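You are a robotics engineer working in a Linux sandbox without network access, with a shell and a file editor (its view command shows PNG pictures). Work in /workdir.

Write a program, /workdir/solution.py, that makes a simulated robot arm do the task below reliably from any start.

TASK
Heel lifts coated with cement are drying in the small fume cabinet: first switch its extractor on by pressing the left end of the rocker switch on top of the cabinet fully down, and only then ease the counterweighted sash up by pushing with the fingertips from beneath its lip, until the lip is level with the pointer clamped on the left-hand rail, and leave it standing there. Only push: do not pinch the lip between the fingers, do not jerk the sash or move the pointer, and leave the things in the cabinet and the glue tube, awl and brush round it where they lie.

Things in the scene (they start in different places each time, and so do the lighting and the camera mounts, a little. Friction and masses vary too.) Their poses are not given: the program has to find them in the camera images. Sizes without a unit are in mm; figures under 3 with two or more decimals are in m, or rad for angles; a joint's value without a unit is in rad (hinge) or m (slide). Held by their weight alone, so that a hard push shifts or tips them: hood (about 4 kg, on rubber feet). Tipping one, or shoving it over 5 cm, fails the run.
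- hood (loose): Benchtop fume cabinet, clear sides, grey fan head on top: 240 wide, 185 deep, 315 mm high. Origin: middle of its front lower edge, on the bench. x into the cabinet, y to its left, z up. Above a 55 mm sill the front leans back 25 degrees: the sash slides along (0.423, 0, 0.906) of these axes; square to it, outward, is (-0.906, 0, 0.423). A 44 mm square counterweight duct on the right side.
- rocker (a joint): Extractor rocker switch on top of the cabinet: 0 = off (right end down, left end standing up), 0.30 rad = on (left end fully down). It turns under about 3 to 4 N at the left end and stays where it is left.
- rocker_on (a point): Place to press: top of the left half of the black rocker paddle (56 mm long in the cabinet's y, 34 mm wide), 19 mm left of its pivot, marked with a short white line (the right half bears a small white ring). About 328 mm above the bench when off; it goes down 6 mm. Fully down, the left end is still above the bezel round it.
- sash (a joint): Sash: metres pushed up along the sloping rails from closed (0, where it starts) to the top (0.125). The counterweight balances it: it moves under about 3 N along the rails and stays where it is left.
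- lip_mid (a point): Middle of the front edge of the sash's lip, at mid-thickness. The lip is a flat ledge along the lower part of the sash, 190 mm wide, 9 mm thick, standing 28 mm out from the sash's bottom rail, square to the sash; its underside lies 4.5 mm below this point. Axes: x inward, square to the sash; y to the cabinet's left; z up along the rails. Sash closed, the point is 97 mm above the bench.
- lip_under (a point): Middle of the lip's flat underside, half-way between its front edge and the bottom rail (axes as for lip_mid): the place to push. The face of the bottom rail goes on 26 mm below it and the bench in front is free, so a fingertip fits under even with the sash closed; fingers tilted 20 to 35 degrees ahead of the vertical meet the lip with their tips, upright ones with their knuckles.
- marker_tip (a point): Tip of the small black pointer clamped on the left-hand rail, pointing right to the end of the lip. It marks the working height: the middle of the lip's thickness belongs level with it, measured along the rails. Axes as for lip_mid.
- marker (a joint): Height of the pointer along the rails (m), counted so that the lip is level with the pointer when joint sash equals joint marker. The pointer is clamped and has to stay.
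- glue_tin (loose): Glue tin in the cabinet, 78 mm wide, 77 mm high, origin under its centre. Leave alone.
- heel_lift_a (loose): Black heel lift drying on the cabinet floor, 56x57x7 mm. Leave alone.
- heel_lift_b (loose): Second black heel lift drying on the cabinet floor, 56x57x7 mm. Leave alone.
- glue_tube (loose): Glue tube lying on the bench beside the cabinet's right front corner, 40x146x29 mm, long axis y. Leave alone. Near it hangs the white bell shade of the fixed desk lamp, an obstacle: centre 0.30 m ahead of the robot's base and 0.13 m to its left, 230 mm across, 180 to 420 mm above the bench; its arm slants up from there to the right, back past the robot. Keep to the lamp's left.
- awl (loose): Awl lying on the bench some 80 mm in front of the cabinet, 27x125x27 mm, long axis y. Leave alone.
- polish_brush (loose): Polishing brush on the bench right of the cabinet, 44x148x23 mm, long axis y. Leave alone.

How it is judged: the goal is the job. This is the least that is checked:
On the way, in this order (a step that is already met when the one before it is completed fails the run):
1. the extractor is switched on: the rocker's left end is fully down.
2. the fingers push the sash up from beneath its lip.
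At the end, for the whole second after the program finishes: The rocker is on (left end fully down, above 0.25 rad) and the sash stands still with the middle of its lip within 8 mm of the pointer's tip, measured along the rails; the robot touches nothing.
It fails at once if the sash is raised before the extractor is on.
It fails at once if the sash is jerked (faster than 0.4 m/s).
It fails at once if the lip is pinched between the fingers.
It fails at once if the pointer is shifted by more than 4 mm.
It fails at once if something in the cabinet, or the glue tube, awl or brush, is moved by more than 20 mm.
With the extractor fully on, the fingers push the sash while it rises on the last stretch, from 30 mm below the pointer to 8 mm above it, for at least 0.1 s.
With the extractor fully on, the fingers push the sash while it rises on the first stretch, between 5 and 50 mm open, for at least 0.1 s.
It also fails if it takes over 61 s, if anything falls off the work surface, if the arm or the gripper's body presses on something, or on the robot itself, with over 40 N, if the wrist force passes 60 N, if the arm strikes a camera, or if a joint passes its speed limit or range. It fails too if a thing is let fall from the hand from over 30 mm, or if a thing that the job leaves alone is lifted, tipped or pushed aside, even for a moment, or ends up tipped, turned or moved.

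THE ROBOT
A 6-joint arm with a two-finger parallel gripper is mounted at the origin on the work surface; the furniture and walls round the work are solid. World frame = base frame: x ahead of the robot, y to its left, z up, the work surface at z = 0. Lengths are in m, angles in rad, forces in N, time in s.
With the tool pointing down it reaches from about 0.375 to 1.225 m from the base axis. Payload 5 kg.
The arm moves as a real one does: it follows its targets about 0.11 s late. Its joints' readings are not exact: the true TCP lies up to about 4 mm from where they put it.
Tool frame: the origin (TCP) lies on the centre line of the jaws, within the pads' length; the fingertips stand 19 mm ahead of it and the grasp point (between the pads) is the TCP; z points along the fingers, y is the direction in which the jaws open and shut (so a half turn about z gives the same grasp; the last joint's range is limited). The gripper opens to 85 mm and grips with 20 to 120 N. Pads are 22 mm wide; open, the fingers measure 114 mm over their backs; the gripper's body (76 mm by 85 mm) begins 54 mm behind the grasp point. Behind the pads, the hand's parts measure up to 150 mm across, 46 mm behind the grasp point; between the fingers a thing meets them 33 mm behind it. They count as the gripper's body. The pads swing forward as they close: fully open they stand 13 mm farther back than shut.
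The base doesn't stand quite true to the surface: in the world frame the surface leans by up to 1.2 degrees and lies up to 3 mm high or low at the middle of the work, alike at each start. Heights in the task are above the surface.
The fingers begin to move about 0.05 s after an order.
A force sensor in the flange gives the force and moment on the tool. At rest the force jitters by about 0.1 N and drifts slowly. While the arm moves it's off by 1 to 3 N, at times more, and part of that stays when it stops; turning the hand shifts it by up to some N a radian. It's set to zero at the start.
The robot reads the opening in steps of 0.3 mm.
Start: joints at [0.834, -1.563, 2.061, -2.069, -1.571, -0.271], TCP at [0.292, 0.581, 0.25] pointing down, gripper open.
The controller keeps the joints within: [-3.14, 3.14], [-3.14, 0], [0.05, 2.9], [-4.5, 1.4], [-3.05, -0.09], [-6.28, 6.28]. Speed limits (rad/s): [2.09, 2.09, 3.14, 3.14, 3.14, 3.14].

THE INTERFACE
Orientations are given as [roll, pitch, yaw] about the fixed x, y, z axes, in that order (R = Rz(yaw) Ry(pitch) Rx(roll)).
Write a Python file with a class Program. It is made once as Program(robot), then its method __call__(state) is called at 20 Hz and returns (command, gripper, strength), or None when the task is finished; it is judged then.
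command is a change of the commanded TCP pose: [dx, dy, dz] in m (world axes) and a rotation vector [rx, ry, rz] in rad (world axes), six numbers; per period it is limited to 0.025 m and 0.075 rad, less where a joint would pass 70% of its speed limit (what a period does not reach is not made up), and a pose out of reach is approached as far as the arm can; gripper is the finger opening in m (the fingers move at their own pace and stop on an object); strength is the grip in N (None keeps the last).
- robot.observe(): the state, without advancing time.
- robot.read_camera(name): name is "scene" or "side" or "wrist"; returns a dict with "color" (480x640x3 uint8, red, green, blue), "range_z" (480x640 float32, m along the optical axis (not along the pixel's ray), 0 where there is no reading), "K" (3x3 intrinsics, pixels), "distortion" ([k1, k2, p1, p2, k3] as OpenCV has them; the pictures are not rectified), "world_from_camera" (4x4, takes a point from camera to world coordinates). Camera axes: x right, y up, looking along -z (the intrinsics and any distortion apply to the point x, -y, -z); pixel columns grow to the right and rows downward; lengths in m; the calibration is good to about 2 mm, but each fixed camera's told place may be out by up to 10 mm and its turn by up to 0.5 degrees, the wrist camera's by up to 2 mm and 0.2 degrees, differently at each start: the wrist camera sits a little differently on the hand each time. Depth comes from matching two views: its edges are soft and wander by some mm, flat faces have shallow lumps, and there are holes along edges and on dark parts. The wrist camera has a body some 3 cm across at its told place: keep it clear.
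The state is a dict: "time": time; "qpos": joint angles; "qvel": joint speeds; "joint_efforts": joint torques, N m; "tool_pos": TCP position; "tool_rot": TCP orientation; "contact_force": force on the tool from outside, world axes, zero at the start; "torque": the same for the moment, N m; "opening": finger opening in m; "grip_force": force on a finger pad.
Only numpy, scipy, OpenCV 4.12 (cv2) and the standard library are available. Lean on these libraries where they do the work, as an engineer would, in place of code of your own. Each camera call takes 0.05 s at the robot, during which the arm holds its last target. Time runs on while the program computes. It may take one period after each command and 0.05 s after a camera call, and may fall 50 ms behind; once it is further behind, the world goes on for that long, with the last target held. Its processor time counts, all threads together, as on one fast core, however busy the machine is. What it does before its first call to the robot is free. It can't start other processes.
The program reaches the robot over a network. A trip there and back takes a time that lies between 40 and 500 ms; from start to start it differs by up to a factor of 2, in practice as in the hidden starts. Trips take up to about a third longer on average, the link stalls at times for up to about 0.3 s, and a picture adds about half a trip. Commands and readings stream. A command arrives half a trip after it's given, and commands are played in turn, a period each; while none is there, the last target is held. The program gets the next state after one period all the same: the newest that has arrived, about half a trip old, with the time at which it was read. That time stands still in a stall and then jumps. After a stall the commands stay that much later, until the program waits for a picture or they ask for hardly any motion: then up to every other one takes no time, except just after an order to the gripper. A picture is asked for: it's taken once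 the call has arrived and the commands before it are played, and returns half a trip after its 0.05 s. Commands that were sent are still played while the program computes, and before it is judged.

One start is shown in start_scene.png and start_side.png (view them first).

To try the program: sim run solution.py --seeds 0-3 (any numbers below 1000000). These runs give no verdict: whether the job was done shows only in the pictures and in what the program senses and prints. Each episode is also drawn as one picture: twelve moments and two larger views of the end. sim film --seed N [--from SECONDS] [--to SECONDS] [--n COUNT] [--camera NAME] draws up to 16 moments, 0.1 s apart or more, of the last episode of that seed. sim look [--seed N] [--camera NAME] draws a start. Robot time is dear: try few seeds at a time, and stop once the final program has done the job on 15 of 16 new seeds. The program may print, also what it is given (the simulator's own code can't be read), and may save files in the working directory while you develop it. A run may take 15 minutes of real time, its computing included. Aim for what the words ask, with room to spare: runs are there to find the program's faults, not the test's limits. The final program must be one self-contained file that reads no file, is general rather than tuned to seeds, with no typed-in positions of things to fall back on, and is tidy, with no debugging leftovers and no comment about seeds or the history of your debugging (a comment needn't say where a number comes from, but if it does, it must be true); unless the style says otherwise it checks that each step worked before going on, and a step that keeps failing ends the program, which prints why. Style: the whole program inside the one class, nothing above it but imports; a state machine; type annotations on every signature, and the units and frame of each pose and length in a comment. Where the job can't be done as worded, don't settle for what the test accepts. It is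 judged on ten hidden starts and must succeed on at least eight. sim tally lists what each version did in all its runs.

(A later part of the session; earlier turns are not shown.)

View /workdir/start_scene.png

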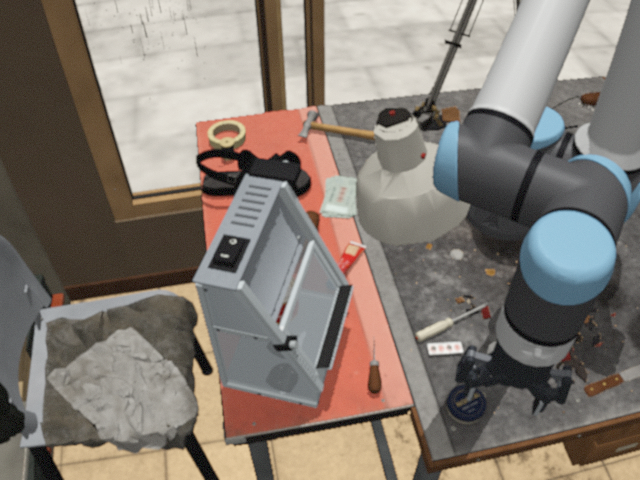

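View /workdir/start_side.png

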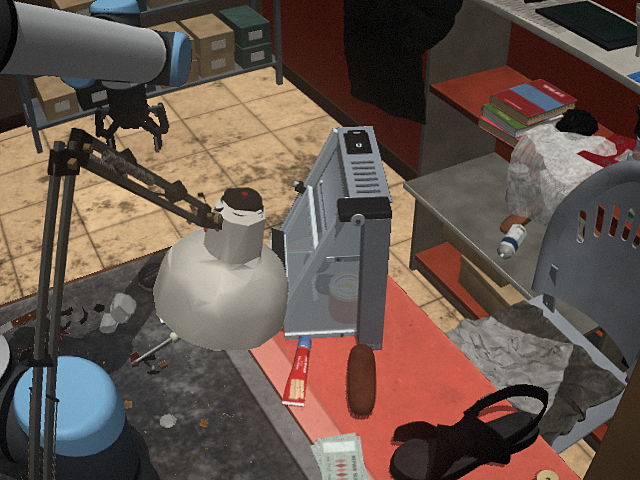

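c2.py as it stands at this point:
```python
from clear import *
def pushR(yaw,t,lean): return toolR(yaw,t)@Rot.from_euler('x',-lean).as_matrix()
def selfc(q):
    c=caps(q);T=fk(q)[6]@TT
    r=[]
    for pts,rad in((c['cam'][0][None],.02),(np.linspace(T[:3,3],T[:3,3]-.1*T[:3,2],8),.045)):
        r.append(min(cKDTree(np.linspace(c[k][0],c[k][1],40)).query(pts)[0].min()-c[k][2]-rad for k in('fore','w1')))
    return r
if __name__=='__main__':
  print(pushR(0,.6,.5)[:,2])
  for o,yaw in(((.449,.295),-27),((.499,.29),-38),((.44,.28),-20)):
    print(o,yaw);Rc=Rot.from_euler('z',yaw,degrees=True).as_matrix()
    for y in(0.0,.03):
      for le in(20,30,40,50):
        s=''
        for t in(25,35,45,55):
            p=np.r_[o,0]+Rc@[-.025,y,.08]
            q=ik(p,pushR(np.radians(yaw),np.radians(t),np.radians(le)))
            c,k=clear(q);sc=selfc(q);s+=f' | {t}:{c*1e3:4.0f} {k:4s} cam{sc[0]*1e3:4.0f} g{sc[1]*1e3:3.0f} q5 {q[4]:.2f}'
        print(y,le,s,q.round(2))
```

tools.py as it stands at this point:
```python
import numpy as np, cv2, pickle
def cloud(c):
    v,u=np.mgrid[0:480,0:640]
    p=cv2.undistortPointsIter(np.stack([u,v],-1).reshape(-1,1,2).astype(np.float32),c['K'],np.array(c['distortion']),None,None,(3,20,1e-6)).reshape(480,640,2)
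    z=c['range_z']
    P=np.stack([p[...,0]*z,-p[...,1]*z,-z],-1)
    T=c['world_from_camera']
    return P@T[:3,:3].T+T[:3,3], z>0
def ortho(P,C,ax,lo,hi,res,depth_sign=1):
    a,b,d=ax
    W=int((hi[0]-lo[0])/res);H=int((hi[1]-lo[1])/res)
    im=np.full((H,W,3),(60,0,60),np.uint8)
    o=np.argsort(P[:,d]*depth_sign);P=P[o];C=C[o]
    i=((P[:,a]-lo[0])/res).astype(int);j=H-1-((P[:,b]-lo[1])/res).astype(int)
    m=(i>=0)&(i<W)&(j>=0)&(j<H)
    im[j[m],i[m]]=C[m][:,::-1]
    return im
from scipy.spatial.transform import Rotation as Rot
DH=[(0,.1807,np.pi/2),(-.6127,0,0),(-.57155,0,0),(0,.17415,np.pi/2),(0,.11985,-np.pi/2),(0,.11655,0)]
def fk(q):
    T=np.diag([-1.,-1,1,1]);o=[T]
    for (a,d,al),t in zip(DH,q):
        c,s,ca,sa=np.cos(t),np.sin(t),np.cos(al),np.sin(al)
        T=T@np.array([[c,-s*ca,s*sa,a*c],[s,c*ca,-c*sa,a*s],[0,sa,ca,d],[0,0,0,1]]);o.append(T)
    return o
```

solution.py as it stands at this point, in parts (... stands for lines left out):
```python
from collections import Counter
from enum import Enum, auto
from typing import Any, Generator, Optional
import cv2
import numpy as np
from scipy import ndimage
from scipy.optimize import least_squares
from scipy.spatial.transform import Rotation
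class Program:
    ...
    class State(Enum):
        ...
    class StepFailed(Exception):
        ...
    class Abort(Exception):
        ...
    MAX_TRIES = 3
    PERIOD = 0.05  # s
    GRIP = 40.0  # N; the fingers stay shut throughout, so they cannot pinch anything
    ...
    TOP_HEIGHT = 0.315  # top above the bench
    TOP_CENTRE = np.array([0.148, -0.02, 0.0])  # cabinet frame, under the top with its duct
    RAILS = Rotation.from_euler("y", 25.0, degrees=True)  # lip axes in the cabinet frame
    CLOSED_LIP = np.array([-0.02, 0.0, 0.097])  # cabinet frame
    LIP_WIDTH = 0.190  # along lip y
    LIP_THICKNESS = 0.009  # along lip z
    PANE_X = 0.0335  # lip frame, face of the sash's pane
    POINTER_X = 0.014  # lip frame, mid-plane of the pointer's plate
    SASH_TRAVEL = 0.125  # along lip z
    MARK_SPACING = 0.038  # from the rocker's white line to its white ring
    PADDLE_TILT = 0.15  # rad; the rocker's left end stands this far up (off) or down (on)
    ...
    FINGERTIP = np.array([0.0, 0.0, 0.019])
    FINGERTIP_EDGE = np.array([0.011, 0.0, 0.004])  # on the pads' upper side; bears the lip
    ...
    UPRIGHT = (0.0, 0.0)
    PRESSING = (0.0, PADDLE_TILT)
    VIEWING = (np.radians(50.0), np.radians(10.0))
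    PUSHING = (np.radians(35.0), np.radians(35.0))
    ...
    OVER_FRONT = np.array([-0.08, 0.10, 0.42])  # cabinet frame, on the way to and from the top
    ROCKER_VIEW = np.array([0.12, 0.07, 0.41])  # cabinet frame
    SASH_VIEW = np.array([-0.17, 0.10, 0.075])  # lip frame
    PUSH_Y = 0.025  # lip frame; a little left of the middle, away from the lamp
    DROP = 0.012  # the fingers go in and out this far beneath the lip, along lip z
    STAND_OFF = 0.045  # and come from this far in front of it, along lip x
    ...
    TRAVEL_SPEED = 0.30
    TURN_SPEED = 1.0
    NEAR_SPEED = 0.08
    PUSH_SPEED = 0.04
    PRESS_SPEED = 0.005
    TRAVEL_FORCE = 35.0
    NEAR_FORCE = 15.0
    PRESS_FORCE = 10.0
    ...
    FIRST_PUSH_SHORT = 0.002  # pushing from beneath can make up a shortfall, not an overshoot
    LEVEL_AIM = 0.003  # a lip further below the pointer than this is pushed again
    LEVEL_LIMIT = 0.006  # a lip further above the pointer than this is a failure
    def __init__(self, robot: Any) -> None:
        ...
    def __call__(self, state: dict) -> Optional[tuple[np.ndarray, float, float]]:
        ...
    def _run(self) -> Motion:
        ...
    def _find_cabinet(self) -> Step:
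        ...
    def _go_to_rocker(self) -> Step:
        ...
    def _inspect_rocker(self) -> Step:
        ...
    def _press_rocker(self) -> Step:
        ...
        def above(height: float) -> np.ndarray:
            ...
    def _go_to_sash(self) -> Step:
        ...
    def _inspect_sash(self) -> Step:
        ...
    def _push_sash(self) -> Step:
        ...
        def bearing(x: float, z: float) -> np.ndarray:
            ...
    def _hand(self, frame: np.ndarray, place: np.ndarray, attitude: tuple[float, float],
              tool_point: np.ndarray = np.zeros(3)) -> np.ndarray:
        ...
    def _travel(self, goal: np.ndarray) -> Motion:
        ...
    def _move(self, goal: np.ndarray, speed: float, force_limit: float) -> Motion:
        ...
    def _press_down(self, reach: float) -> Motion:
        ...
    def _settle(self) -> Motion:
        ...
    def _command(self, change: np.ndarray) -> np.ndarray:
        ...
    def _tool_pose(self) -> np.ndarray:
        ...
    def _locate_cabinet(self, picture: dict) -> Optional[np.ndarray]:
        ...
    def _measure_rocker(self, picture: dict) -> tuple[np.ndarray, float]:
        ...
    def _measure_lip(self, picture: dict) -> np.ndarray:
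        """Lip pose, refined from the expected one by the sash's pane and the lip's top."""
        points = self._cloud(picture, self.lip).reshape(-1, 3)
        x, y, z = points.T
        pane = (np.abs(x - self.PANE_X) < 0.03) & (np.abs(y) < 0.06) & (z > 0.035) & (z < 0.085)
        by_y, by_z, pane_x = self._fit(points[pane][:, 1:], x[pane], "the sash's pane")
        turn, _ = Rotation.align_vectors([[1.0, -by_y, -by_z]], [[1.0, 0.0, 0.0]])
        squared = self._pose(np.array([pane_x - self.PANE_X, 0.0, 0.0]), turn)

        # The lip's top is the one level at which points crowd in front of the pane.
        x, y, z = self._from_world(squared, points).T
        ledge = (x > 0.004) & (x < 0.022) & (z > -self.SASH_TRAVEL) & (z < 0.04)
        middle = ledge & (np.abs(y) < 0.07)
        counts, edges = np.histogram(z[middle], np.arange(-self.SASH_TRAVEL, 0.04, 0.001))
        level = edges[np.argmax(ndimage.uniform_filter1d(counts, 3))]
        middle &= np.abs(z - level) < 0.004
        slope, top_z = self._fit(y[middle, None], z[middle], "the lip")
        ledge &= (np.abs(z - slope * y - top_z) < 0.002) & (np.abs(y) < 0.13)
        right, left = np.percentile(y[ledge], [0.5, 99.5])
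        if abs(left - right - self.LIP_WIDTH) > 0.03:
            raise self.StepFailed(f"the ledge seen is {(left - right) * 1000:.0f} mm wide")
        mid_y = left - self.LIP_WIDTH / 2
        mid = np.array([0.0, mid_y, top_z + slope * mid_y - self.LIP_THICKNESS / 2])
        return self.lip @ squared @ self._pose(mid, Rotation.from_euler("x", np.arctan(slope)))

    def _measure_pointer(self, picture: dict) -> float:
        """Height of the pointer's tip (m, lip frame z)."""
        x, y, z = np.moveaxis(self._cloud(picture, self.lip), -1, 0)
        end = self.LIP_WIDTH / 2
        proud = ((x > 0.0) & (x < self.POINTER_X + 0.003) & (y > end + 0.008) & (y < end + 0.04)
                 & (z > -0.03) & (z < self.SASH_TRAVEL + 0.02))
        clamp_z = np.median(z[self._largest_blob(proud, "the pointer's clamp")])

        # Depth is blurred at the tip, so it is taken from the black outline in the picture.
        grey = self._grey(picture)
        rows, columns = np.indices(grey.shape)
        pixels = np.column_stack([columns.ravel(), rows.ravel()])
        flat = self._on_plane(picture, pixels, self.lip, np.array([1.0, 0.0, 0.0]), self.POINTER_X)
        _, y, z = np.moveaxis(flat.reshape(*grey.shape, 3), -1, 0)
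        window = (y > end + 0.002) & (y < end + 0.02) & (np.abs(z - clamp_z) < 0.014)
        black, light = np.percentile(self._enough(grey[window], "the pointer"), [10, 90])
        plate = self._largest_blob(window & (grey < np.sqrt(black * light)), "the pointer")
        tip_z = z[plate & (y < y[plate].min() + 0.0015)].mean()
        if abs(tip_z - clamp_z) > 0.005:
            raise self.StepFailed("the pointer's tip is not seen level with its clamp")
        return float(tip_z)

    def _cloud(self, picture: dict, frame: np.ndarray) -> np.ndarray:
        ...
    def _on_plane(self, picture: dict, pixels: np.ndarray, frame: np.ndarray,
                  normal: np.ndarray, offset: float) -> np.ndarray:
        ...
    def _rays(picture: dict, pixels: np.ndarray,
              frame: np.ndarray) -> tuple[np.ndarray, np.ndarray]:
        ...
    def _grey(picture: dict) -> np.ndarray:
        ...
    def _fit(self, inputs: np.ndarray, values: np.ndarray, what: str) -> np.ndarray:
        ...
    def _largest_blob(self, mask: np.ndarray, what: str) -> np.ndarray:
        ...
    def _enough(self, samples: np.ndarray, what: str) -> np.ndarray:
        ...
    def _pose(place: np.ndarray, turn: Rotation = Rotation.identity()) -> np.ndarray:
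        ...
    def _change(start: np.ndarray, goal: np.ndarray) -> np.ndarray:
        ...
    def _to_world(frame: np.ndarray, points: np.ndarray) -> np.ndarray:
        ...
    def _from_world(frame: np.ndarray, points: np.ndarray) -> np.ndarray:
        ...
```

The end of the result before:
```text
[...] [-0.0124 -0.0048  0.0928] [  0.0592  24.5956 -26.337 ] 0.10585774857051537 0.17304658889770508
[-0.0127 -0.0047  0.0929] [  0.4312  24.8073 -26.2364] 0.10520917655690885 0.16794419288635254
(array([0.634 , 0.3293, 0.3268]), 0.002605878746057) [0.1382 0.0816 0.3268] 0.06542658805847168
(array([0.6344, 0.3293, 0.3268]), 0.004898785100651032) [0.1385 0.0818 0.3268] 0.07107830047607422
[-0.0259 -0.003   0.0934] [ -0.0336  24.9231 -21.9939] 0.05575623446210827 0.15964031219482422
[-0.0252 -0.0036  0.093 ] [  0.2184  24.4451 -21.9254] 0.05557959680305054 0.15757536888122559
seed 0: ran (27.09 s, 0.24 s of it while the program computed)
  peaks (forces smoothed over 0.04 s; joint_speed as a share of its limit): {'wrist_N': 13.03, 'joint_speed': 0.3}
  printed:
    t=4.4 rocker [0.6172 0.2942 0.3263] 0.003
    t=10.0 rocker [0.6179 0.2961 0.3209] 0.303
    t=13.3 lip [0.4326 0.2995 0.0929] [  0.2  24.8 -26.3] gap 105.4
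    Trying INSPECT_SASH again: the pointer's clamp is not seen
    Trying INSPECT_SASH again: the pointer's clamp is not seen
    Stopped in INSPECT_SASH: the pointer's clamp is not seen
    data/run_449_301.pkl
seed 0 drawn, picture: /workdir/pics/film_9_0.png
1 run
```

```bash
cd /workdir; cat > an.py <<'E'
from c2 import *
import sys
np.set_printoptions(precision=4,suppress=True,linewidth=160)
d=pickle.load(open(sys.argv[1],'rb'))
ims=[c['color'][...,::-1] for n,c,_,_ in d['pics'] if n=='wrist'][:6]
ims+=[ims[0]*0]*(6-len(ims))
cv2.imwrite('pics/a.png',np.vstack([np.hstack(ims[:3]),np.hstack(ims[3:])]))
for st,T,k in d['t'][::int(sys.argv[2])]:
    c,n=clear(st['qpos']);print(k,f"{st['time']:.2f}",(st['tool_pos']*1e3).round(1),((T[:3,3]-st['tool_pos'])*1e3).round(1),st['contact_force'].round(1),f"{c*1e3:.0f} {n} {selfc(st['qpos'])[0]*1e3:.0f}")
E
python3 an.py data/run_449_301.pkl 3
```

View /workdir/pics/a.png

View /workdir/pics/film_9_0.png

```text
1 0.00 [292.  580.8 250.3] [0. 0. 0.] [0. 0. 0.] 131 fore 178
2 0.27 [292.  580.8 250.4] [ 1.1 -1.2  1.3] [-0.1 -0.2 -0.1] 131 fore 178
2 0.44 [292.1 580.6 250.5] [ 4.2 -4.7  5.2] [-0.5 -0.   0.1] 131 fore 178
2 0.59 [293.3 579.2 251.9] [ 8.2 -9.1 10.2] [-1.1  0.9 -1.3] 130 fore 178
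2 0.75 [296.8 575.3 256.3] [ 11.8 -13.2  14.7] [-0.8 -0.1  0.3] 129 fore 178
2 0.89 [301.8 569.7 262.5] [ 15.5 -17.3  19.2] [ 0.4 -0.5 -1.4] 128 fore 178
2 1.05 [309.4 561.3 271.9] [ 18.  -20.2  22.3] [ 1.5 -0.1 -0.3] 125 fore 177
2 1.20 [318.2 551.4 282.8] [ 20.3 -22.8  25.2] [ 3.8  0.6 -1.1] 123 fore 177
2 1.34 [327.8 540.7 294.7] [ 22.5 -25.3  28. ] [ 3.2 -0.7 -2.2] 121 fore 175
2 1.50 [339.5 527.5 309.2] [ 22.9 -25.7  28.4] [ 5.2 -1.  -0.5] 119 fore 173
2 1.64 [350.7 515.1 323.1] [ 23.8 -26.8  29.6] [ 6.7 -3.3  1.8] 118 fore 170
2 1.80 [363.5 500.8 338.9] [ 22.6 -25.5  28.1] [ 6.  -4.  -0.7] 116 fore 166
2 1.93 [374.2 488.8 352.2] [ 22.7 -25.6  28.3] [ 8.9 -5.6  0.3] 116 fore 163
2 2.10 [387.1 474.4 368.1] [ 19.5 -22.   24.3] [ 7.7 -7.3  0.7] 115 fore 158
2 2.24 [397.2 463.  380.7] [ 17.6 -19.9  21.9] [ 8.6 -9.4  0.2] 115 fore 154
2 2.40 [407.3 451.7 393.2] [ 14.  -15.8  17.4] [ 8.5 -9.8 -1. ] 115 fore 149
2 2.55 [415.3 442.7 403.2] [ 10.5 -11.9  13.1] [  8.3 -11.   -0.4] 115 fore 146
2 2.70 [421.6 435.6 411. ] [ 6.7 -7.7  8.4] [  8.2 -11.   -1.1] 116 fore 143
3 2.84 [425.8 430.9 416.2] [ 3.7 -4.   3.7] [  8.4 -12.6  -0.1] 116 fore 141
3 2.99 [428.2 428.2 419.3] [11.3 -9.1  0.1] [  8.1 -13.   -0.3] 116 fore 140
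3 3.14 [430.5 426.2 419.9] [ 29.5 -23.2  -1.9] [  7.6 -12.2  -0.1] 116 fore 139
3 3.30 [441.8 417.3 419.3] [ 46.1 -36.1  -3. ] [  7.4 -12.5  -0.5] 115 fore 141
3 3.45 [462.8 401.  418. ] [ 56.1 -44.1  -3.6] [  7.  -12.1   1.1] 115 fore 143
3 3.60 [490.8 379.3 416.1] [ 57.5 -45.3  -3.6] [  6.7 -12.2  -1.6] 114 fore 145
3 3.74 [519.7 356.6 414.4] [ 51.9 -41.   -3.3] [  7.6 -13.4  -0.2] 114 fore 148
3 3.90 [550.1 332.8 412.4] [ 35.3 -27.9  -2.2] [  8.7 -13.7  -1.5] 113 fore 150
3 4.04 [571.4 316.  411. ] [ 16.7 -13.2  -1. ] [  8.6 -13.1   0.7] 113 fore 152
3 4.19 [584.6 305.6 410.1] [ 3.5 -2.8 -0.1] [  8.9 -13.9  -0.1] 113 fore 153
3 4.35 [587.9 302.9 410. ] [ 0.2 -0.1  0. ] [  8.1 -13.   -0.3] 113 fore 153
4 4.73 [588.1 302.8 410. ] [  9.4  -1.9 -12.3] [  8.  -12.8  -0.4] 113 fore 153
4 4.89 [590.9 302.3 406.8] [ 23.3  -4.7 -30.9] [  7.  -13.2   1.7] 114 fore 152
4 5.04 [604.1 299.5 389.5] [ 14.4  -2.8 -19.8] [  7.8 -13.9  -0.6] 117 fore 150
4 5.18 [615.8 297.2 373.3] [ 2.8 -0.5 -9.4] [  9.  -14.   -2.1] 120 fore 147
4 5.34 [618.5 296.8 368. ] [  0.1  -0.1 -12.8] [  8.2 -12.9   0.3] 121 fore 146
4 5.49 [618.6 296.7 361.2] [ -0.1  -0.  -11.7] [  8.2 -13.5   0.6] 120 fore 146
4 5.63 [618.6 296.7 353.6] [ 0.  -0.  -4.5] [  7.5 -12.6  -0.3] 120 fore 146
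4 5.79 [618.5 296.7 349.4] [ 0.1  0.  -0.3] [  8.5 -13.5   0.2] 120 fore 146
4 5.94 [618.6 296.7 349.1] [ 0.  -0.  -0.5] [  8.3 -12.8  -0.4] 120 fore 146
4 6.08 [618.6 296.7 349. ] [-0.  -0.  -1.2] [  8.4 -12.6  -0.3] 120 fore 146
4 6.24 [618.6 296.7 348.4] [-0.  -0.  -1.3] [  8.  -12.5  -0.3] 120 fore 146
4 6.38 [618.6 296.7 347.7] [-0.  -0.  -1.3] [  8.3 -12.8  -0.3] 120 fore 146
4 6.53 [618.6 296.7 347.1] [-0.1 -0.  -1.4] [  7.8 -13.    3. ] 120 fore 146
4 6.69 [618.7 296.8 346.5] [-0.1 -0.1 -1.5] [  8.4 -11.4   3.6] 120 fore 146
4 6.83 [618.8 296.8 345.9] [-0.2 -0.2 -1.5] [  8.8 -10.2   3.8] 120 fore 146
4 6.99 [618.8 296.9 345.3] [-0.2 -0.2 -1.5] [ 9.3 -9.4  4.1] 120 fore 146
4 7.13 [618.8 296.9 344.7] [-0.2 -0.2 -1.5] [ 8.8 -9.4  3.9] 120 fore 146
4 7.28 [618.8 296.9 344.1] [-0.3 -0.2 -1.5] [ 9.7 -9.2  3.9] 120 fore 146
4 7.43 [618.9 296.9 343.6] [-0.3 -0.2 -1.5] [ 9.6 -9.5  3.8] 120 fore 146
4 7.58 [618.9 296.9 343. ] [-0.3 -0.3 -1.5] [10.1 -9.8  3.6] 120 fore 146
4 7.74 [618.9 296.9 342.4] [-0.3 -0.3 -1.5] [10.1 -8.7  3.7] 120 fore 146
4 7.88 [618.9 296.9 341.9] [-0.3 -0.3 -1.5] [10.2 -9.4  3.9] 120 fore 146
4 8.03 [618.9 296.9 341.3] [-0.3 -0.3 -1.5] [10.  -9.4  3.4] 120 fore 146
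4 8.18 [618.9 296.9 340.8] [-0.3 -0.3 -1.5] [10.1 -9.1  3.8] 120 fore 146
4 8.34 [619.  297.  340.4] [-0.4 -0.3 -1.5] [ 9.1 -8.9  8. ] 120 fore 146
4 8.48 [619.1 297.  340.2] [-0.5 -0.3 -0. ] [ 7.8 -9.5 11.9] 120 fore 146
4 8.64 [619.1 297.  340.3] [-0.5 -0.3  6.4] [ 7.6 -9.8 10. ] 120 fore 146
4 8.79 [618.5 296.7 342.1] [ 0. -0. 14.] [  8.9 -12.9  -1. ] 120 fore 146
4 8.93 [618.5 296.7 349. ] [ 0.   0.  15.9] [  6.8 -13.   -0.9] 120 fore 146
4 9.08 [618.6 296.7 358.4] [-0.  -0.  11.4] [  7.1 -13.6  -0.3] 120 fore 146
5 9.23 [618.6 296.7 366.3] [-4.5  0.9  9.6] [  7.9 -12.9  -0.8] 121 fore 146
5 9.39 [618.1 296.8 370.5] [-20.6   4.1  27.2] [  8.6 -12.6  -1.4] 120 fore 147
5 9.53 [609.5 298.5 381.4] [-21.3   4.3  28.6] [  9.9 -12.8  -2.3] 118 fore 149
5 9.68 [596.5 301.1 399.2] [-8.4  1.7 10.8] [  9.2 -13.4   0. ] 115 fore 151
5 9.83 [589.1 302.6 409.2] [-1.   0.2  0.8] [  8.  -13.    0.7] 113 fore 153
6 9.99 [588.1 302.8 410.1] [-0.7  0.6 -0. ] [  8.4 -12.8  -0. ] 113 fore 153
6 10.37 [588.  302.9 410. ] [-10.6   8.2   0.7] [  8.4 -13.2  -0. ] 113 fore 153
6 10.51 [584.7 305.5 410.2] [-27.7  21.7   1.8] [  9.5 -14.    0.2] 113 fore 153
6 10.66 [571.4 316.  411. ] [-42.3  33.    2.7] [ 10.6 -15.    0.6] 113 fore 152
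6 10.81 [548.8 333.8 412.5] [-50.7  39.5   3.2] [  7.8 -14.7   0.4] 113 fore 150
6 10.97 [519.6 356.7 414.3] [-50.9  39.5   3.2] [  9.3 -12.8  -0.5] 114 fore 148
6 11.11 [490.7 379.3 416.2] [-45.4  35.2   2.8] [  8.4 -14.3  -0.8] 114 fore 145
6 11.27 [461.4 402.2 418. ] [-29.8  23.1   1.8] [  7.5 -12.7   0.7] 115 fore 142
7 11.41 [441.8 417.4 419.3] [-13.1  10.1   0.2] [  8.6 -14.   -1.4] 115 fore 141
7 11.57 [430.7 426.  420. ] [-4.2  2.8 -7.9] [  7.8 -12.3   0.1] 116 fore 139
7 11.72 [428.3 427.8 417.6] [ -6.5   3.6 -21.1] [  8.9 -13.9   1.1] 116 fore 138
7 11.86 [425.6 429.4 408.3] [-10.3   5.7 -34.1] [  7.9 -14.    2.2] 115 fore 134
7 12.01 [420.5 432.3 390.9] [-13.1   7.3 -43.4] [  8.6 -14.4   1.1] 114 fore 127
7 12.17 [413.1 436.5 365.9] [-14.3   7.9 -47. ] [  8.3 -13.7   1.9] 113 fore 114
7 12.32 [405.  441.  338.4] [-14.4   8.  -47.2] [  8.6 -12.6   3.8] 114 fore 99
7 12.46 [397.  445.5 311.5] [-13.5   7.6 -44.3] [  6.1 -11.7   6.4] 117 fore 83
7 12.61 [389.  449.9 284.7] [-10.8   6.1 -35.6] [  6.1 -10.7   6.4] 124 fore 67
7 12.76 [382.2 453.7 262.2] [ -7.    4.1 -23.3] [  5.8 -12.1   7.3] 133 fore 54
7 12.92 [377.1 456.5 245.4] [-2.5  1.7 -8.6] [  5.9 -12.4   6.5] 143 fore 45
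7 13.06 [374.9 457.8 238.1] [-0.3  0.4 -1.3] [  6.1 -11.6   7.4] 148 fore 41
7 13.22 [374.5 458.1 236.8] [0. 0. 0.] [  6.  -11.9   8.3] 149 fore 40
8 13.67 [374.6 458.2 236.8] [ 0.4 -2.4 -3.2] [  6.2 -11.8   8.2] 149 fore 40
8 13.81 [374.6 457.8 236.4] [  2.3 -14.1 -18.8] [  5.  -11.7   8.9] 149 fore 40
8 13.97 [375.6 452.3 229. ] [  4.6 -28.4 -37.7] [  4.4 -11.1  10.3] 150 fore 40
8 14.10 [377.7 439.8 212.3] [  6.4 -39.7 -52.7] [  5.3 -10.5  10.3] 152 fore 42
8 14.26 [381.4 418.  183.1] [  6.4 -40.9 -54.1] [  6.6 -12.6   6. ] 149 w1 44
8 14.41 [385.3 394.3 151.7] [  5.4 -34.9 -46.1] [  8.5 -13.    6.2] 133 w1 47
8 14.57 [388.9 371.6 121.5] [  3.2 -20.9 -27.6] [  8.  -13.7   5.9] 116 w1 50
8 14.71 [391.1 357.1 102.5] [ 2.  -7.5 -9.8] [  7.7 -13.4   4.7] 107 w1 52
8 14.86 [392.2 350.7  94.1] [ 5.4 -3.3 -3.7] [  7.  -13.5   4.3] 103 w1 53
8 15.02 [394.4 349.   92.1] [10.4 -5.2 -5.4] [  6.4 -13.2   4.6] 102 w1 53
8 15.16 [399.4 346.5  89.5] [13.9 -7.  -7.2] [  6.2 -12.4   4.8] 99 w1 54
8 15.31 [407.  342.8  85.5] [14.2 -7.1 -7.4] [  6.4 -12.9   4.5] 96 w1 54
8 15.47 [415.9 338.4  81. ] [11.  -5.5 -5.7] [  7.1 -13.    4.7] 92 w1 54
8 15.62 [423.  334.8  77.3] [ 5.8 -2.9 -3. ] [  8.7 -13.2   5.5] 89 w1 55
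8 15.76 [427.3 332.6  75. ] [ 1.5 -0.7 -0.7] [  8.4 -12.8   4.9] 87 w1 55
8 15.90 [428.7 332.   74.3] [ 0.2 -0.1 -0.1] [  7.2 -12.8   4.7] 86 w1 55
8 16.07 [428.8 331.9  74.3] [ 0.1 -0.1  0.3] [  7.2 -12.9   4.6] 86 w1 55
8 16.21 [428.8 331.9  74.3] [ 0.4 -0.2  1. ] [  6.7 -12.8   4.7] 86 w1 55
8 16.37 [429.  331.8  74.8] [ 0.8 -0.4  1.9] [  6.9 -13.    5. ] 86 w1 55
8 16.52 [429.4 331.6  75.7] [ 1.2 -0.6  2.8] [  7.  -12.4   5.1] 86 w1 55
8 16.67 [429.7 331.4  76.6] [ 1.8 -0.9  4.3] [  7.1 -12.6   4.7] 87 w1 55
8 16.81 [430.4 331.1  78.2] [ 2.3 -1.1  5.5] [  7.  -12.5   4.3] 87 w1 55
8 16.97 [431.4 330.6  80.6] [ 2.6 -1.3  6.4] [  7.  -13.5   4.2] 87 w1 55
8 17.11 [432.5 330.1  83.1] [ 3.1 -1.5  7.4] [  7.3 -12.6   5.4] 88 w1 56
8 17.27 [433.8 329.4  86.5] [ 3.4 -1.7  8.1] [  7.3 -13.1   4.3] 89 w1 56
8 17.42 [435.2 328.6  89.9] [ 3.8 -1.8  9. ] [  6.7 -12.    0.4] 90 w1 56
8 17.56 [436.7 327.9  93.7] [ 4.2 -2.   9.9] [  6.4 -11.6   0.2] 91 w1 56
8 17.71 [438.5 327.   97.9] [ 4.4 -2.2 10.5] [  5.8 -11.7   1.2] 92 w1 56
8 17.87 [440.5 326.  102.8] [ 4.5 -2.2 10.8] [  7.  -11.3   1.4] 94 w1 56
8 18.02 [442.5 325.  107.6] [ 4.7 -2.3 11.1] [  5.9 -11.2   1.1] 96 w1 56
8 18.16 [444.4 324.  112.4] [ 4.9 -2.4 11.6] [  6.3 -11.6   1.1] 97 w1 57
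8 18.32 [446.7 322.9 117.8] [ 4.8 -2.4 11.5] [  6.5 -11.7   1.7] 99 w1 57
8 18.47 [448.8 321.8 123.1] [ 4.9 -2.4 11.5] [  6.5 -11.4   1.2] 100 fore 57
8 18.62 [451.  320.7 128.4] [ 4.8 -2.3 11.4] [  5.7 -10.7   1.9] 101 fore 57
8 18.76 [453.1 319.6 133.4] [ 4.9 -2.4 11.5] [  5.9 -11.1   2.2] 102 fore 57
8 18.92 [455.3 318.5 138.9] [ 4.6 -2.2 10.9] [  6.4 -11.    1.8] 103 fore 57
8 19.06 [457.3 317.5 143.7] [ 4.5 -2.2 10.7] [  5.6 -11.5   2.3] 103 fore 58
8 19.22 [459.4 316.4 148.8] [ 4.2 -2.   9.9] [  5.3 -10.5   2.6] 104 fore 58
8 19.37 [461.4 315.5 153.5] [ 3.9 -1.9  9.2] [  5.  -11.3   1.4] 105 fore 58
8 19.51 [463.1 314.6 157.7] [ 3.7 -1.8  8.7] [  5.7 -11.2   2.4] 106 fore 58
8 19.66 [464.8 313.7 161.8] [ 3.4 -1.6  7.9] [  5.  -10.    2.5] 107 fore 58
8 19.82 [466.4 312.9 165.7] [ 2.9 -1.4  6.8] [  4.9 -11.3   2.8] 108 fore 58
8 19.96 [467.7 312.3 168.8] [ 2.6 -1.2  6. ] [  5.2 -10.9   3. ] 109 fore 58
8 20.11 [468.9 311.7 171.7] [ 2.2 -1.   4.9] [  5.8 -11.2   2.5] 110 fore 59
8 20.27 [469.9 311.1 174.3] [ 1.7 -0.8  3.7] [  5.2 -10.9   2.4] 110 fore 59
8 20.42 [470.7 310.8 176.2] [ 1.2 -0.5  2.6] [  5.2 -10.9   2.6] 111 fore 59
8 20.57 [471.3 310.5 177.6] [ 0.8 -0.3  1.5] [  5.3 -10.9   2.4] 111 fore 59
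8 20.71 [471.7 310.3 178.5] [ 0.3 -0.1  0.5] [  5.5 -10.5   2.1] 111 fore 59
8 20.87 [471.8 310.2 178.9] [-1.5  0.8 -4. ] [  5.2 -10.4   2.4] 112 fore 59
8 21.01 [471.7 310.4 178.4] [-3.9  1.9 -9.7] [  6.9 -12.8   4.8] 112 fore 59
8 21.17 [469.7 311.4 173.4] [-3.1  1.5 -4.7] [  8.1 -13.1   5.4] 110 fore 59
8 21.31 [467.8 312.2 168.9] [-5.6  2.9  2. ] [  7.  -12.9   4.2] 109 fore 58
8 21.46 [465.9 313.2 169. ] [-11.    5.5   5.7] [  7.8 -12.7   4.4] 110 fore 58
8 21.61 [461.  315.6 171.5] [-14.7   7.3   7.6] [  8.  -12.9   4.2] 112 fore 58
8 21.77 [453.2 319.6 175.6] [-14.7   7.3   7.6] [  8.5 -12.1   5.3] 116 fore 57
8 21.92 [444.8 323.7 179.9] [-11.9   5.9   6.1] [  7.7 -12.9   6.1] 121 fore 57
8 22.07 [437.4 327.4 183.7] [-6.5  3.2  3.3] [  8.3 -13.3   5.7] 125 fore 56
9 22.15 [434.3 328.9 185.3] [-4.8  6.7  9.3] [  7.5 -12.9   4.1] 127 fore 56
9 22.37 [431.1 330.5 187. ] [-5.4 19.3 28.8] [  7.9 -12.4   4.9] 129 fore 55
9 22.51 [430.8 330.9 187.6] [-10.6  39.   58.2] [  8.1 -13.1   4.3] 129 fore 55
9 22.67 [429.2 337.3 196.9] [-14.8  54.4  81.3] [  7.9 -13.7   4.1] 133 fore 55
9 22.81 [425.6 350.9 217.1] [-16.3  59.4  88.8] [  7.  -13.1   3.8] 140 fore 54
9 22.97 [420.1 372.1 248.6] [-13.8  49.6  74.4] [  4.6 -12.2   4.9] 133 fore 53
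9 23.12 [414.3 393.3 280.3] [-8.7 30.6 46.1] [  5.8 -10.7   7.1] 127 fore 52
9 23.27 [409.3 411.  306.9] [-3.7 12.9 19.5] [  5.2 -11.9   8.1] 123 fore 52
9 23.42 [406.3 421.4 322.5] [-0.7  2.6  3.8] [  5.6 -10.7   8.5] 121 fore 53
9 23.57 [405.6 423.8 326.1] [0.  0.2 0.2] [  6.6 -11.6   7.5] 121 fore 53
10 24.01 [405.6 423.9 326.4] [ 3.7  8.4 -0.6] [  5.6 -12.1   7.9] 121 fore 53
10 24.06 [405.6 423.9 326.4] [10.8 24.3 -1.7] [  6.1 -12.    7.3] 121 fore 53
10 24.32 [409.  431.6 325.9] [ 7.3 16.7 -1.2] [  5.8 -11.4   8. ] 124 fore 52
10 24.47 [411.2 436.8 325.4] [ 5.1 11.5 -0.7] [  4.6 -13.2   8.4] 125 fore 52
10 24.60 [415.6 446.4 324.9] [ 0.7  1.8 -0.2] [  6.3 -10.8   8.5] 129 fore 52
11 24.76 [416.3 448.2 324.6] [ 0.2  0.6 -0.1] [  5.1 -11.4   7.9] 130 fore 52
11 25.15 [416.3 448.3 324.6] [ 0.6  1.9 -0.5] [  5.5 -11.8   7.8] 130 fore 52
11 25.30 [416.8 449.5 324.4] [ 0.2  0.7 -0.2] [  5.7 -11.8   8.1] 130 fore 51
11 25.46 [417.  450.2 324.2] [ 0.  0. -0.] [  5.3 -11.5   7.8] 131 fore 51
```

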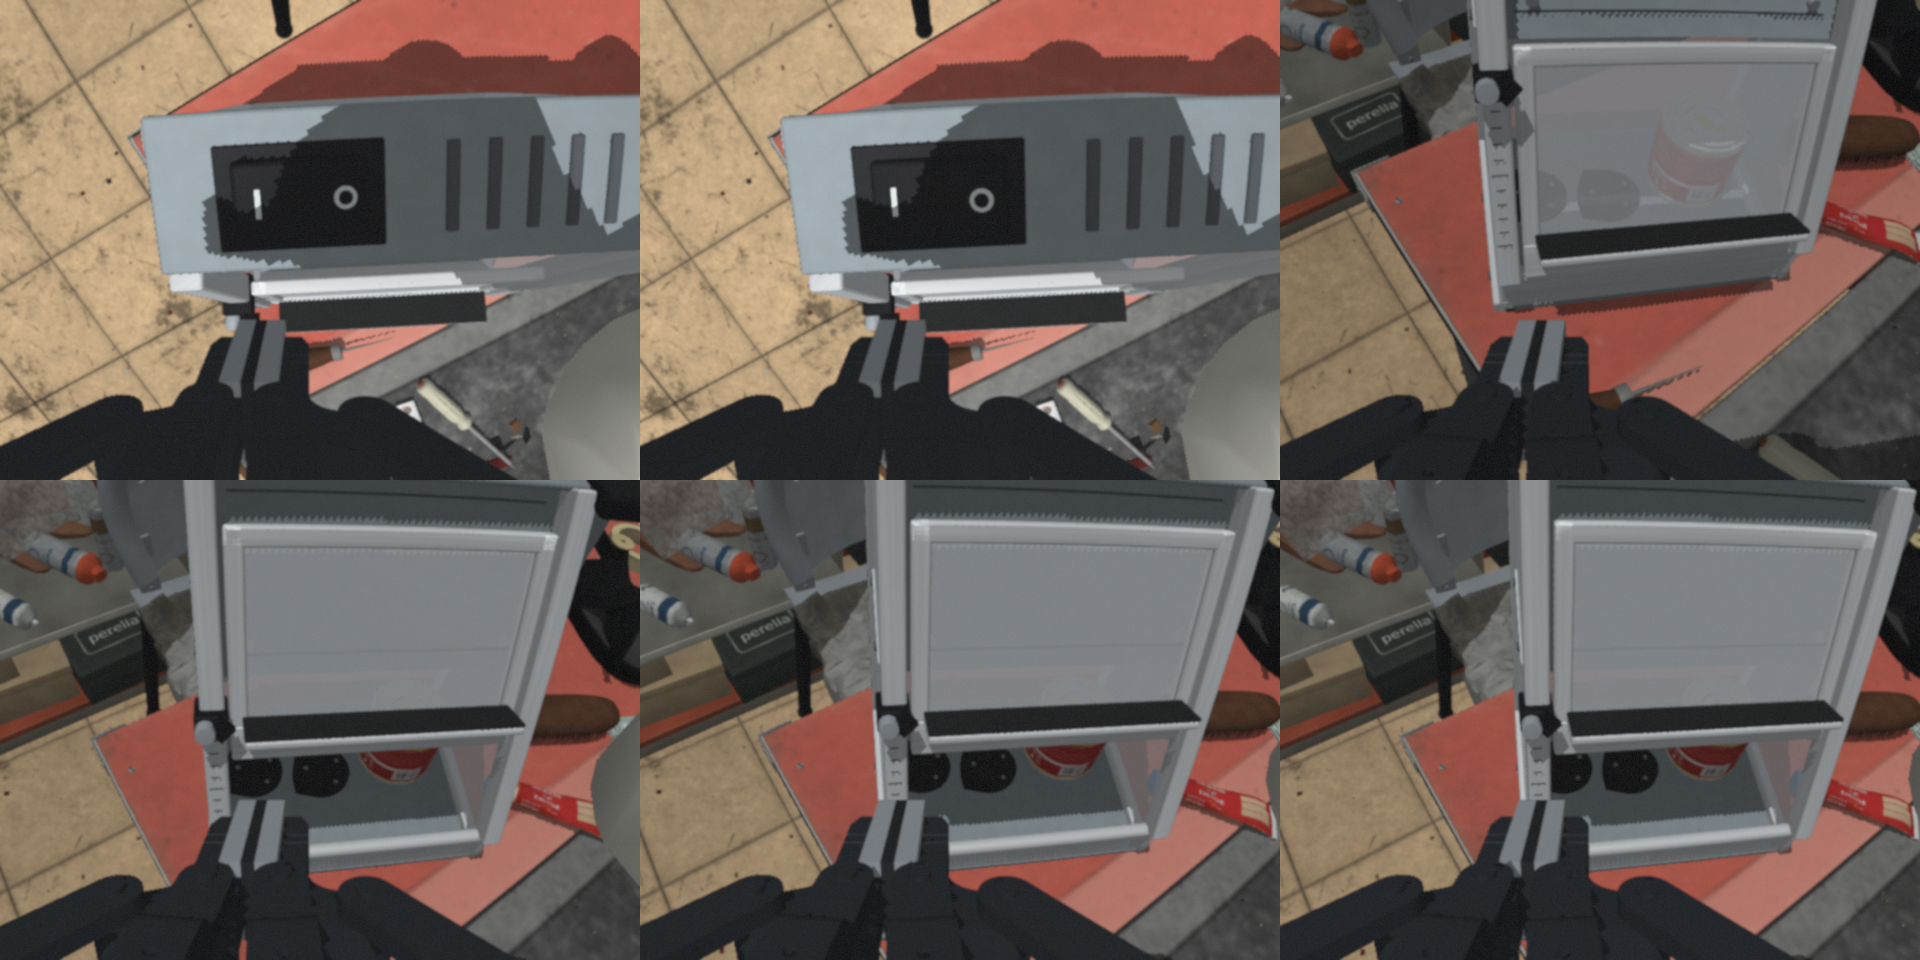

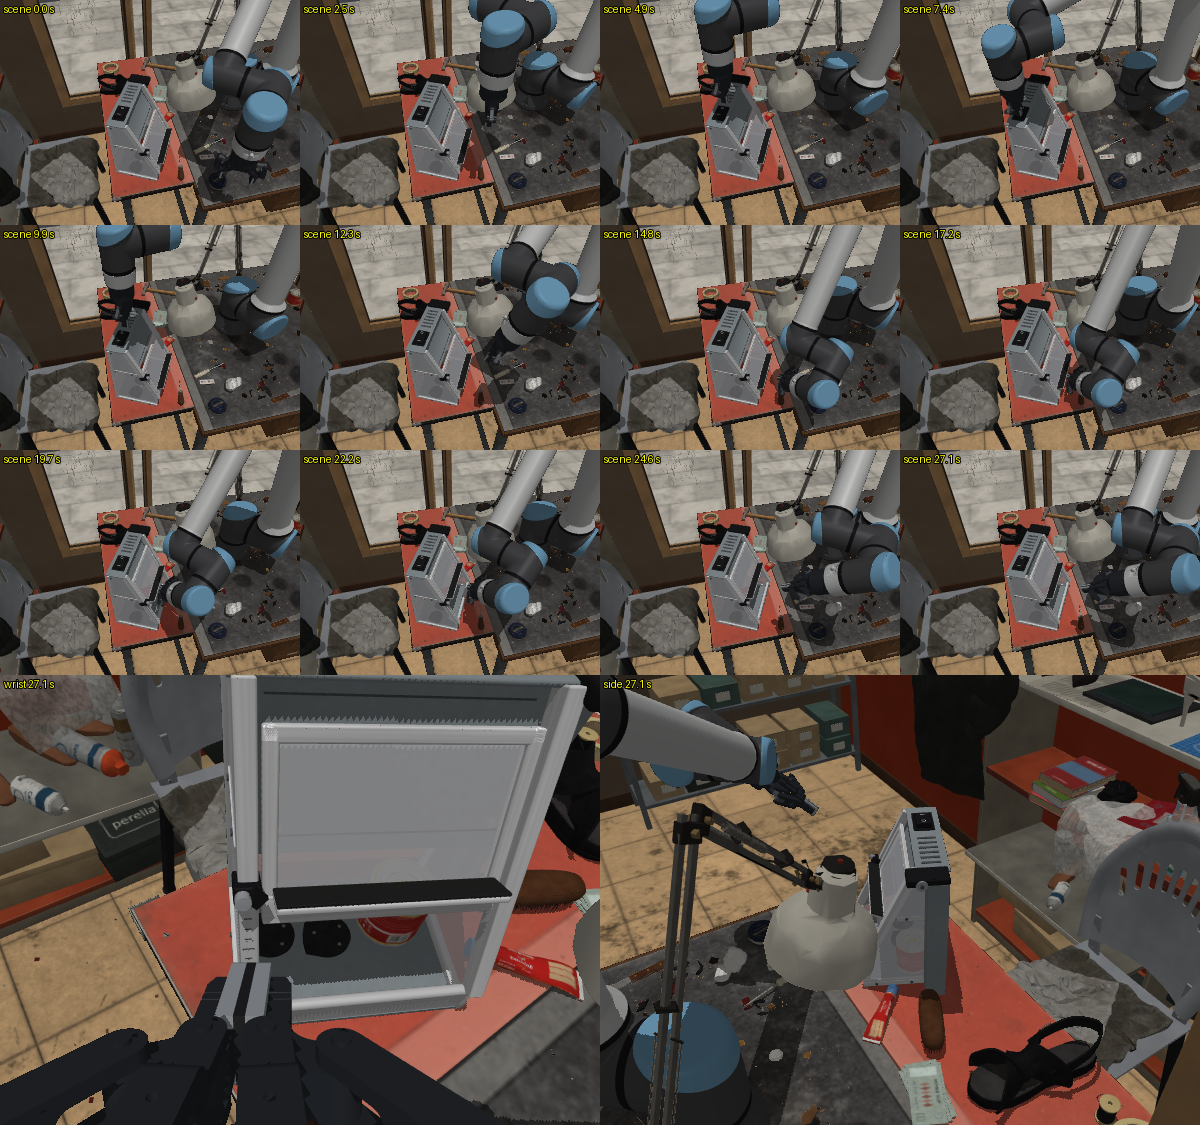

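```bash
cd /workdir; python3 - <<'E'
s=open('solution.py').read()
old=s[s.index("        ledge = (x > 0.004)"):s.index("        if abs(left - right - self.LIP_WIDTH)")]
new='''        ledge = ((x > 0.004) & (x < 0.022) & (np.abs(y) < 0.07)
                 & (z > -self.SASH_TRAVEL) & (z < 0.04))
        counts, edges = np.histogram(z[ledge], np.arange(-self.SASH_TRAVEL, 0.04, 0.001))
        ledge &= np.abs(z - edges[np.argmax(ndimage.uniform_filter1d(counts, 3))]) < 0.004
        slope, top_z = self._fit(y[ledge, None], z[ledge], "the lip")

        # Its ends are those of the longest unbroken run along its front, ahead of the pointer.
        front = (x > -0.002) & (x < 0.007) & (np.abs(z - slope * y - top_z) < 0.003)
        along = np.sort(self._enough(y[front], "the lip's front"))
        run = max(np.split(along, 1 + np.flatnonzero(np.diff(along) > 0.006)), key=len)
        right, left = np.percentile(run, [0.3, 99.7])
'''
s=s.replace(old,new)
s=s.replace("(np.abs(z - clamp_z) < 0.014)","(np.abs(z - clamp_z) < 0.01)")
s=s.replace("window & (grey < np.sqrt(black * light))","window & (grey < black ** 0.6 * light ** 0.4)")
open('solution.py','w').write(s)
E
cat > off2.py <<'E'
from tools import *
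import glob,sys
from solution import Program
np.set_printoptions(precision=4,suppress=True)
class P(Program):
    def _largest_blob(s,m,w):
        r=super()._largest_blob(m,w);s.b[w]=r;return r
T=[]
for f in sys.argv[1:]:
    d=pickle.load(open(f,'rb'));print(f)
    for n,c,lip,cab in d['pics']:
        if n!='wrist' or c['world_from_camera'][2,3]>.5:continue
        p=P(None);p.b={};p.lip=lip;p.cabinet=cab
        try:
            p.lip=p._measure_lip(c);g=p._measure_pointer(c)
            cz=np.median(p._cloud(c,p.lip)[p.b["the pointer's clamp"]][:,2])
            print(' ',p._from_world(lip,p.lip[:3,3])*1e3,round(g*1e3,1),'clamp-tip',round((cz-g)*1e3,1))
            im=np.clip(c['color'][...,::-1]*1.5,0,255).astype(np.uint8);m=p.b['the pointer'];v,u=np.argwhere(m).mean(0).astype(int)
            im[m,2]=160
            cam=np.linalg.inv(c['world_from_camera'])@p.lip
            pts=np.array([[.014,.103,g],[0,.095,0],[0,.095,.0045],[0,.075,.0045],[.028,.095,.0045]])@cam[:3,:3].T+cam[:3,3]
            uv=cv2.projectPoints(pts*[1,-1,-1],np.zeros(3),np.zeros(3),c['K'],np.array(c['distortion']))[0][:,0]
            im=cv2.copyMakeBorder(im,40,40,40,40,0);t=cv2.resize(im[v:v+80,u:u+80],None,fx=3,fy=3,interpolation=cv2.INTER_CUBIC)
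            for a in uv: cv2.circle(t,tuple(((a-[u-40,v-40])*3+1).astype(int).tolist()),2,(0,255,0),-1)
            T.append(t)
        except Exception as e: print('  ERR',e)
T+=[T[0]*0]*(-len(T)%8)
cv2.imwrite('pics/b.png',np.vstack([np.hstack(T[i:i+8]) for i in range(0,len(T),8)]))
E
python3 off2.py data/run_*; cat solution.py wrap.txt > dev.py; sim run dev.py --seeds 1-4; python3 off2.py data/run_*
```

View /workdir/pics/b.png

```text
data/run_449_301.pkl
  [  7.4433 -10.0677  -1.0969] 105.1 clamp-tip 1.5
  [-0.1928 -0.6455 -2.6883] 4.4 clamp-tip 2.5
  [  0.1961 -27.1699   0.0611] 4.4 clamp-tip 2.0
  [ -0.0835 -29.7155   0.1746] 4.0 clamp-tip 3.1
seed 1: ran (29.92 s, 0.28 s of it while the program computed)
  peaks (forces smoothed over 0.04 s; joint_speed as a share of its limit): {'wrist_N': 13.09, 'joint_speed': 0.3}
  printed:
    t=4.3 rocker [0.6343 0.3292 0.3268] 0.002
    t=10.0 rocker [0.6348 0.3311 0.3214] 0.299
    t=13.4 lip [0.4494 0.3194 0.0932] [  0.1  24.7 -21.9] gap 55.9
    t=21.7 lip [0.4692 0.3111 0.1403] [  0.2  24.8 -22. ] gap 4.2
    t=28.2 lip [0.4703 0.3111 0.1423] [ -0.   24.7 -22. ] gap 1.8
    Done: extractor on, lip -1.8 mm from the pointer
    data/run_476_318.pkl
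seed 2: ran (31.47 s, 0.33 s of it while the program computed)
  peaks (forces smoothed over 0.04 s; joint_speed as a share of its limit): {'wrist_N': 13.05, 'joint_speed': 0.3}
  printed:
    t=4.5 rocker [0.6484 0.2985 0.3264] -0.002
    t=10.8 rocker [0.6494 0.3003 0.321 ] 0.298
    t=14.2 lip [0.4633 0.304  0.0931] [  0.   24.6 -27.1] gap 58.0
    t=23.1 lip [0.4831 0.2938 0.1415] [  0.2  24.8 -27. ] gap 4.8
    t=29.7 lip [0.4843 0.2938 0.1435] [ -0.2  24.7 -27.2] gap 2.9
    Done: extractor on, lip -2.9 mm from the pointer
    data/run_490_315.pkl
seed 3: ran (25.27 s, 0.18 s of it while the program computed)
  peaks (forces smoothed over 0.04 s; joint_speed as a share of its limit): {'wrist_N': 13.25, 'joint_speed': 0.29}
  printed:
    t=4.8 rocker [0.6169 0.2764 0.3265] 0.001
    t=11.3 rocker [0.6178 0.2781 0.3211] 0.3
    t=14.8 lip [0.4343 0.3059 0.0942] [  0.   24.6 -34. ] gap 57.7
    t=23.5 lip [0.4529 0.2923 0.1441] [  0.1  24.7 -34. ] gap 2.5
    Done: extractor on, lip -2.5 mm from the pointer
    data/run_463_305.pkl
seed 4: ran (26.07 s, 0.17 s of it while the program computed)
  peaks (forces smoothed over 0.04 s; joint_speed as a share of its limit): {'wrist_N': 14.05, 'joint_speed': 0.29}
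  printed:
    t=5.1 rocker [0.6502 0.2624 0.3244] 0.006
    t=11.6 rocker [0.6514 0.264  0.3189] 0.304
    t=15.1 lip [0.469  0.2964 0.0937] [  0.1  25.1 -35.9] gap 67.7
    t=24.3 lip [0.4911 0.2802 0.1531] [  0.1  25.2 -35.7] gap 2.8
    Done: extractor on, lip -2.8 mm from the pointer
    data/run_490_296.pkl
seed 1 drawn, picture: /workdir/pics/film_13_1.png
seed 2 drawn, picture: /workdir/pics/film_13_2.png
seed 3 drawn, picture: /workdir/pics/film_13_3.png
seed 4 drawn, picture: /workdir/pics/film_13_4.png
4 run
data/run_449_301.pkl
  [  7.4433 -10.0677  -1.0969] 105.1 clamp-tip 1.5
  [-0.1928 -0.6455 -2.6883] 4.4 clamp-tip 2.5
  [  0.1961 -27.1699   0.0611] 4.4 clamp-tip 2.0
  [ -0.0835 -29.7155   0.1746] 4.0 clamp-tip 3.1
data/run_463_305.pkl
  [ -1.796  -16.6032  -3.9535] 57.7 clamp-tip 3.0
  [ 0.209  -0.8772 -0.7631] 2.5 clamp-tip 3.0
data/run_476_318.pkl
  [-2.3922 -9.6015 -5.3355] 55.9 clamp-tip 2.3
  [-0.1176 -0.2368 -2.1432] 4.2 clamp-tip 2.0
  [ 0.1016  0.4705 -1.9727] 1.8 clamp-tip 1.8
data/run_490_296.pkl
  [  5.095  -13.1675  -1.2853] 67.7 clamp-tip 2.1
  [-0.394  -0.1654 -0.2421] 2.8 clamp-tip 2.3
data/run_490_315.pkl
  [  3.5152 -22.6446  -2.6269] 58.0 clamp-tip 2.3
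  [ 0.1166 -0.0246 -2.7391] 4.8 clamp-tip 2.8
  [ 0.1131  0.5221 -2.521 ] 2.9 clamp-tip 2.6
```

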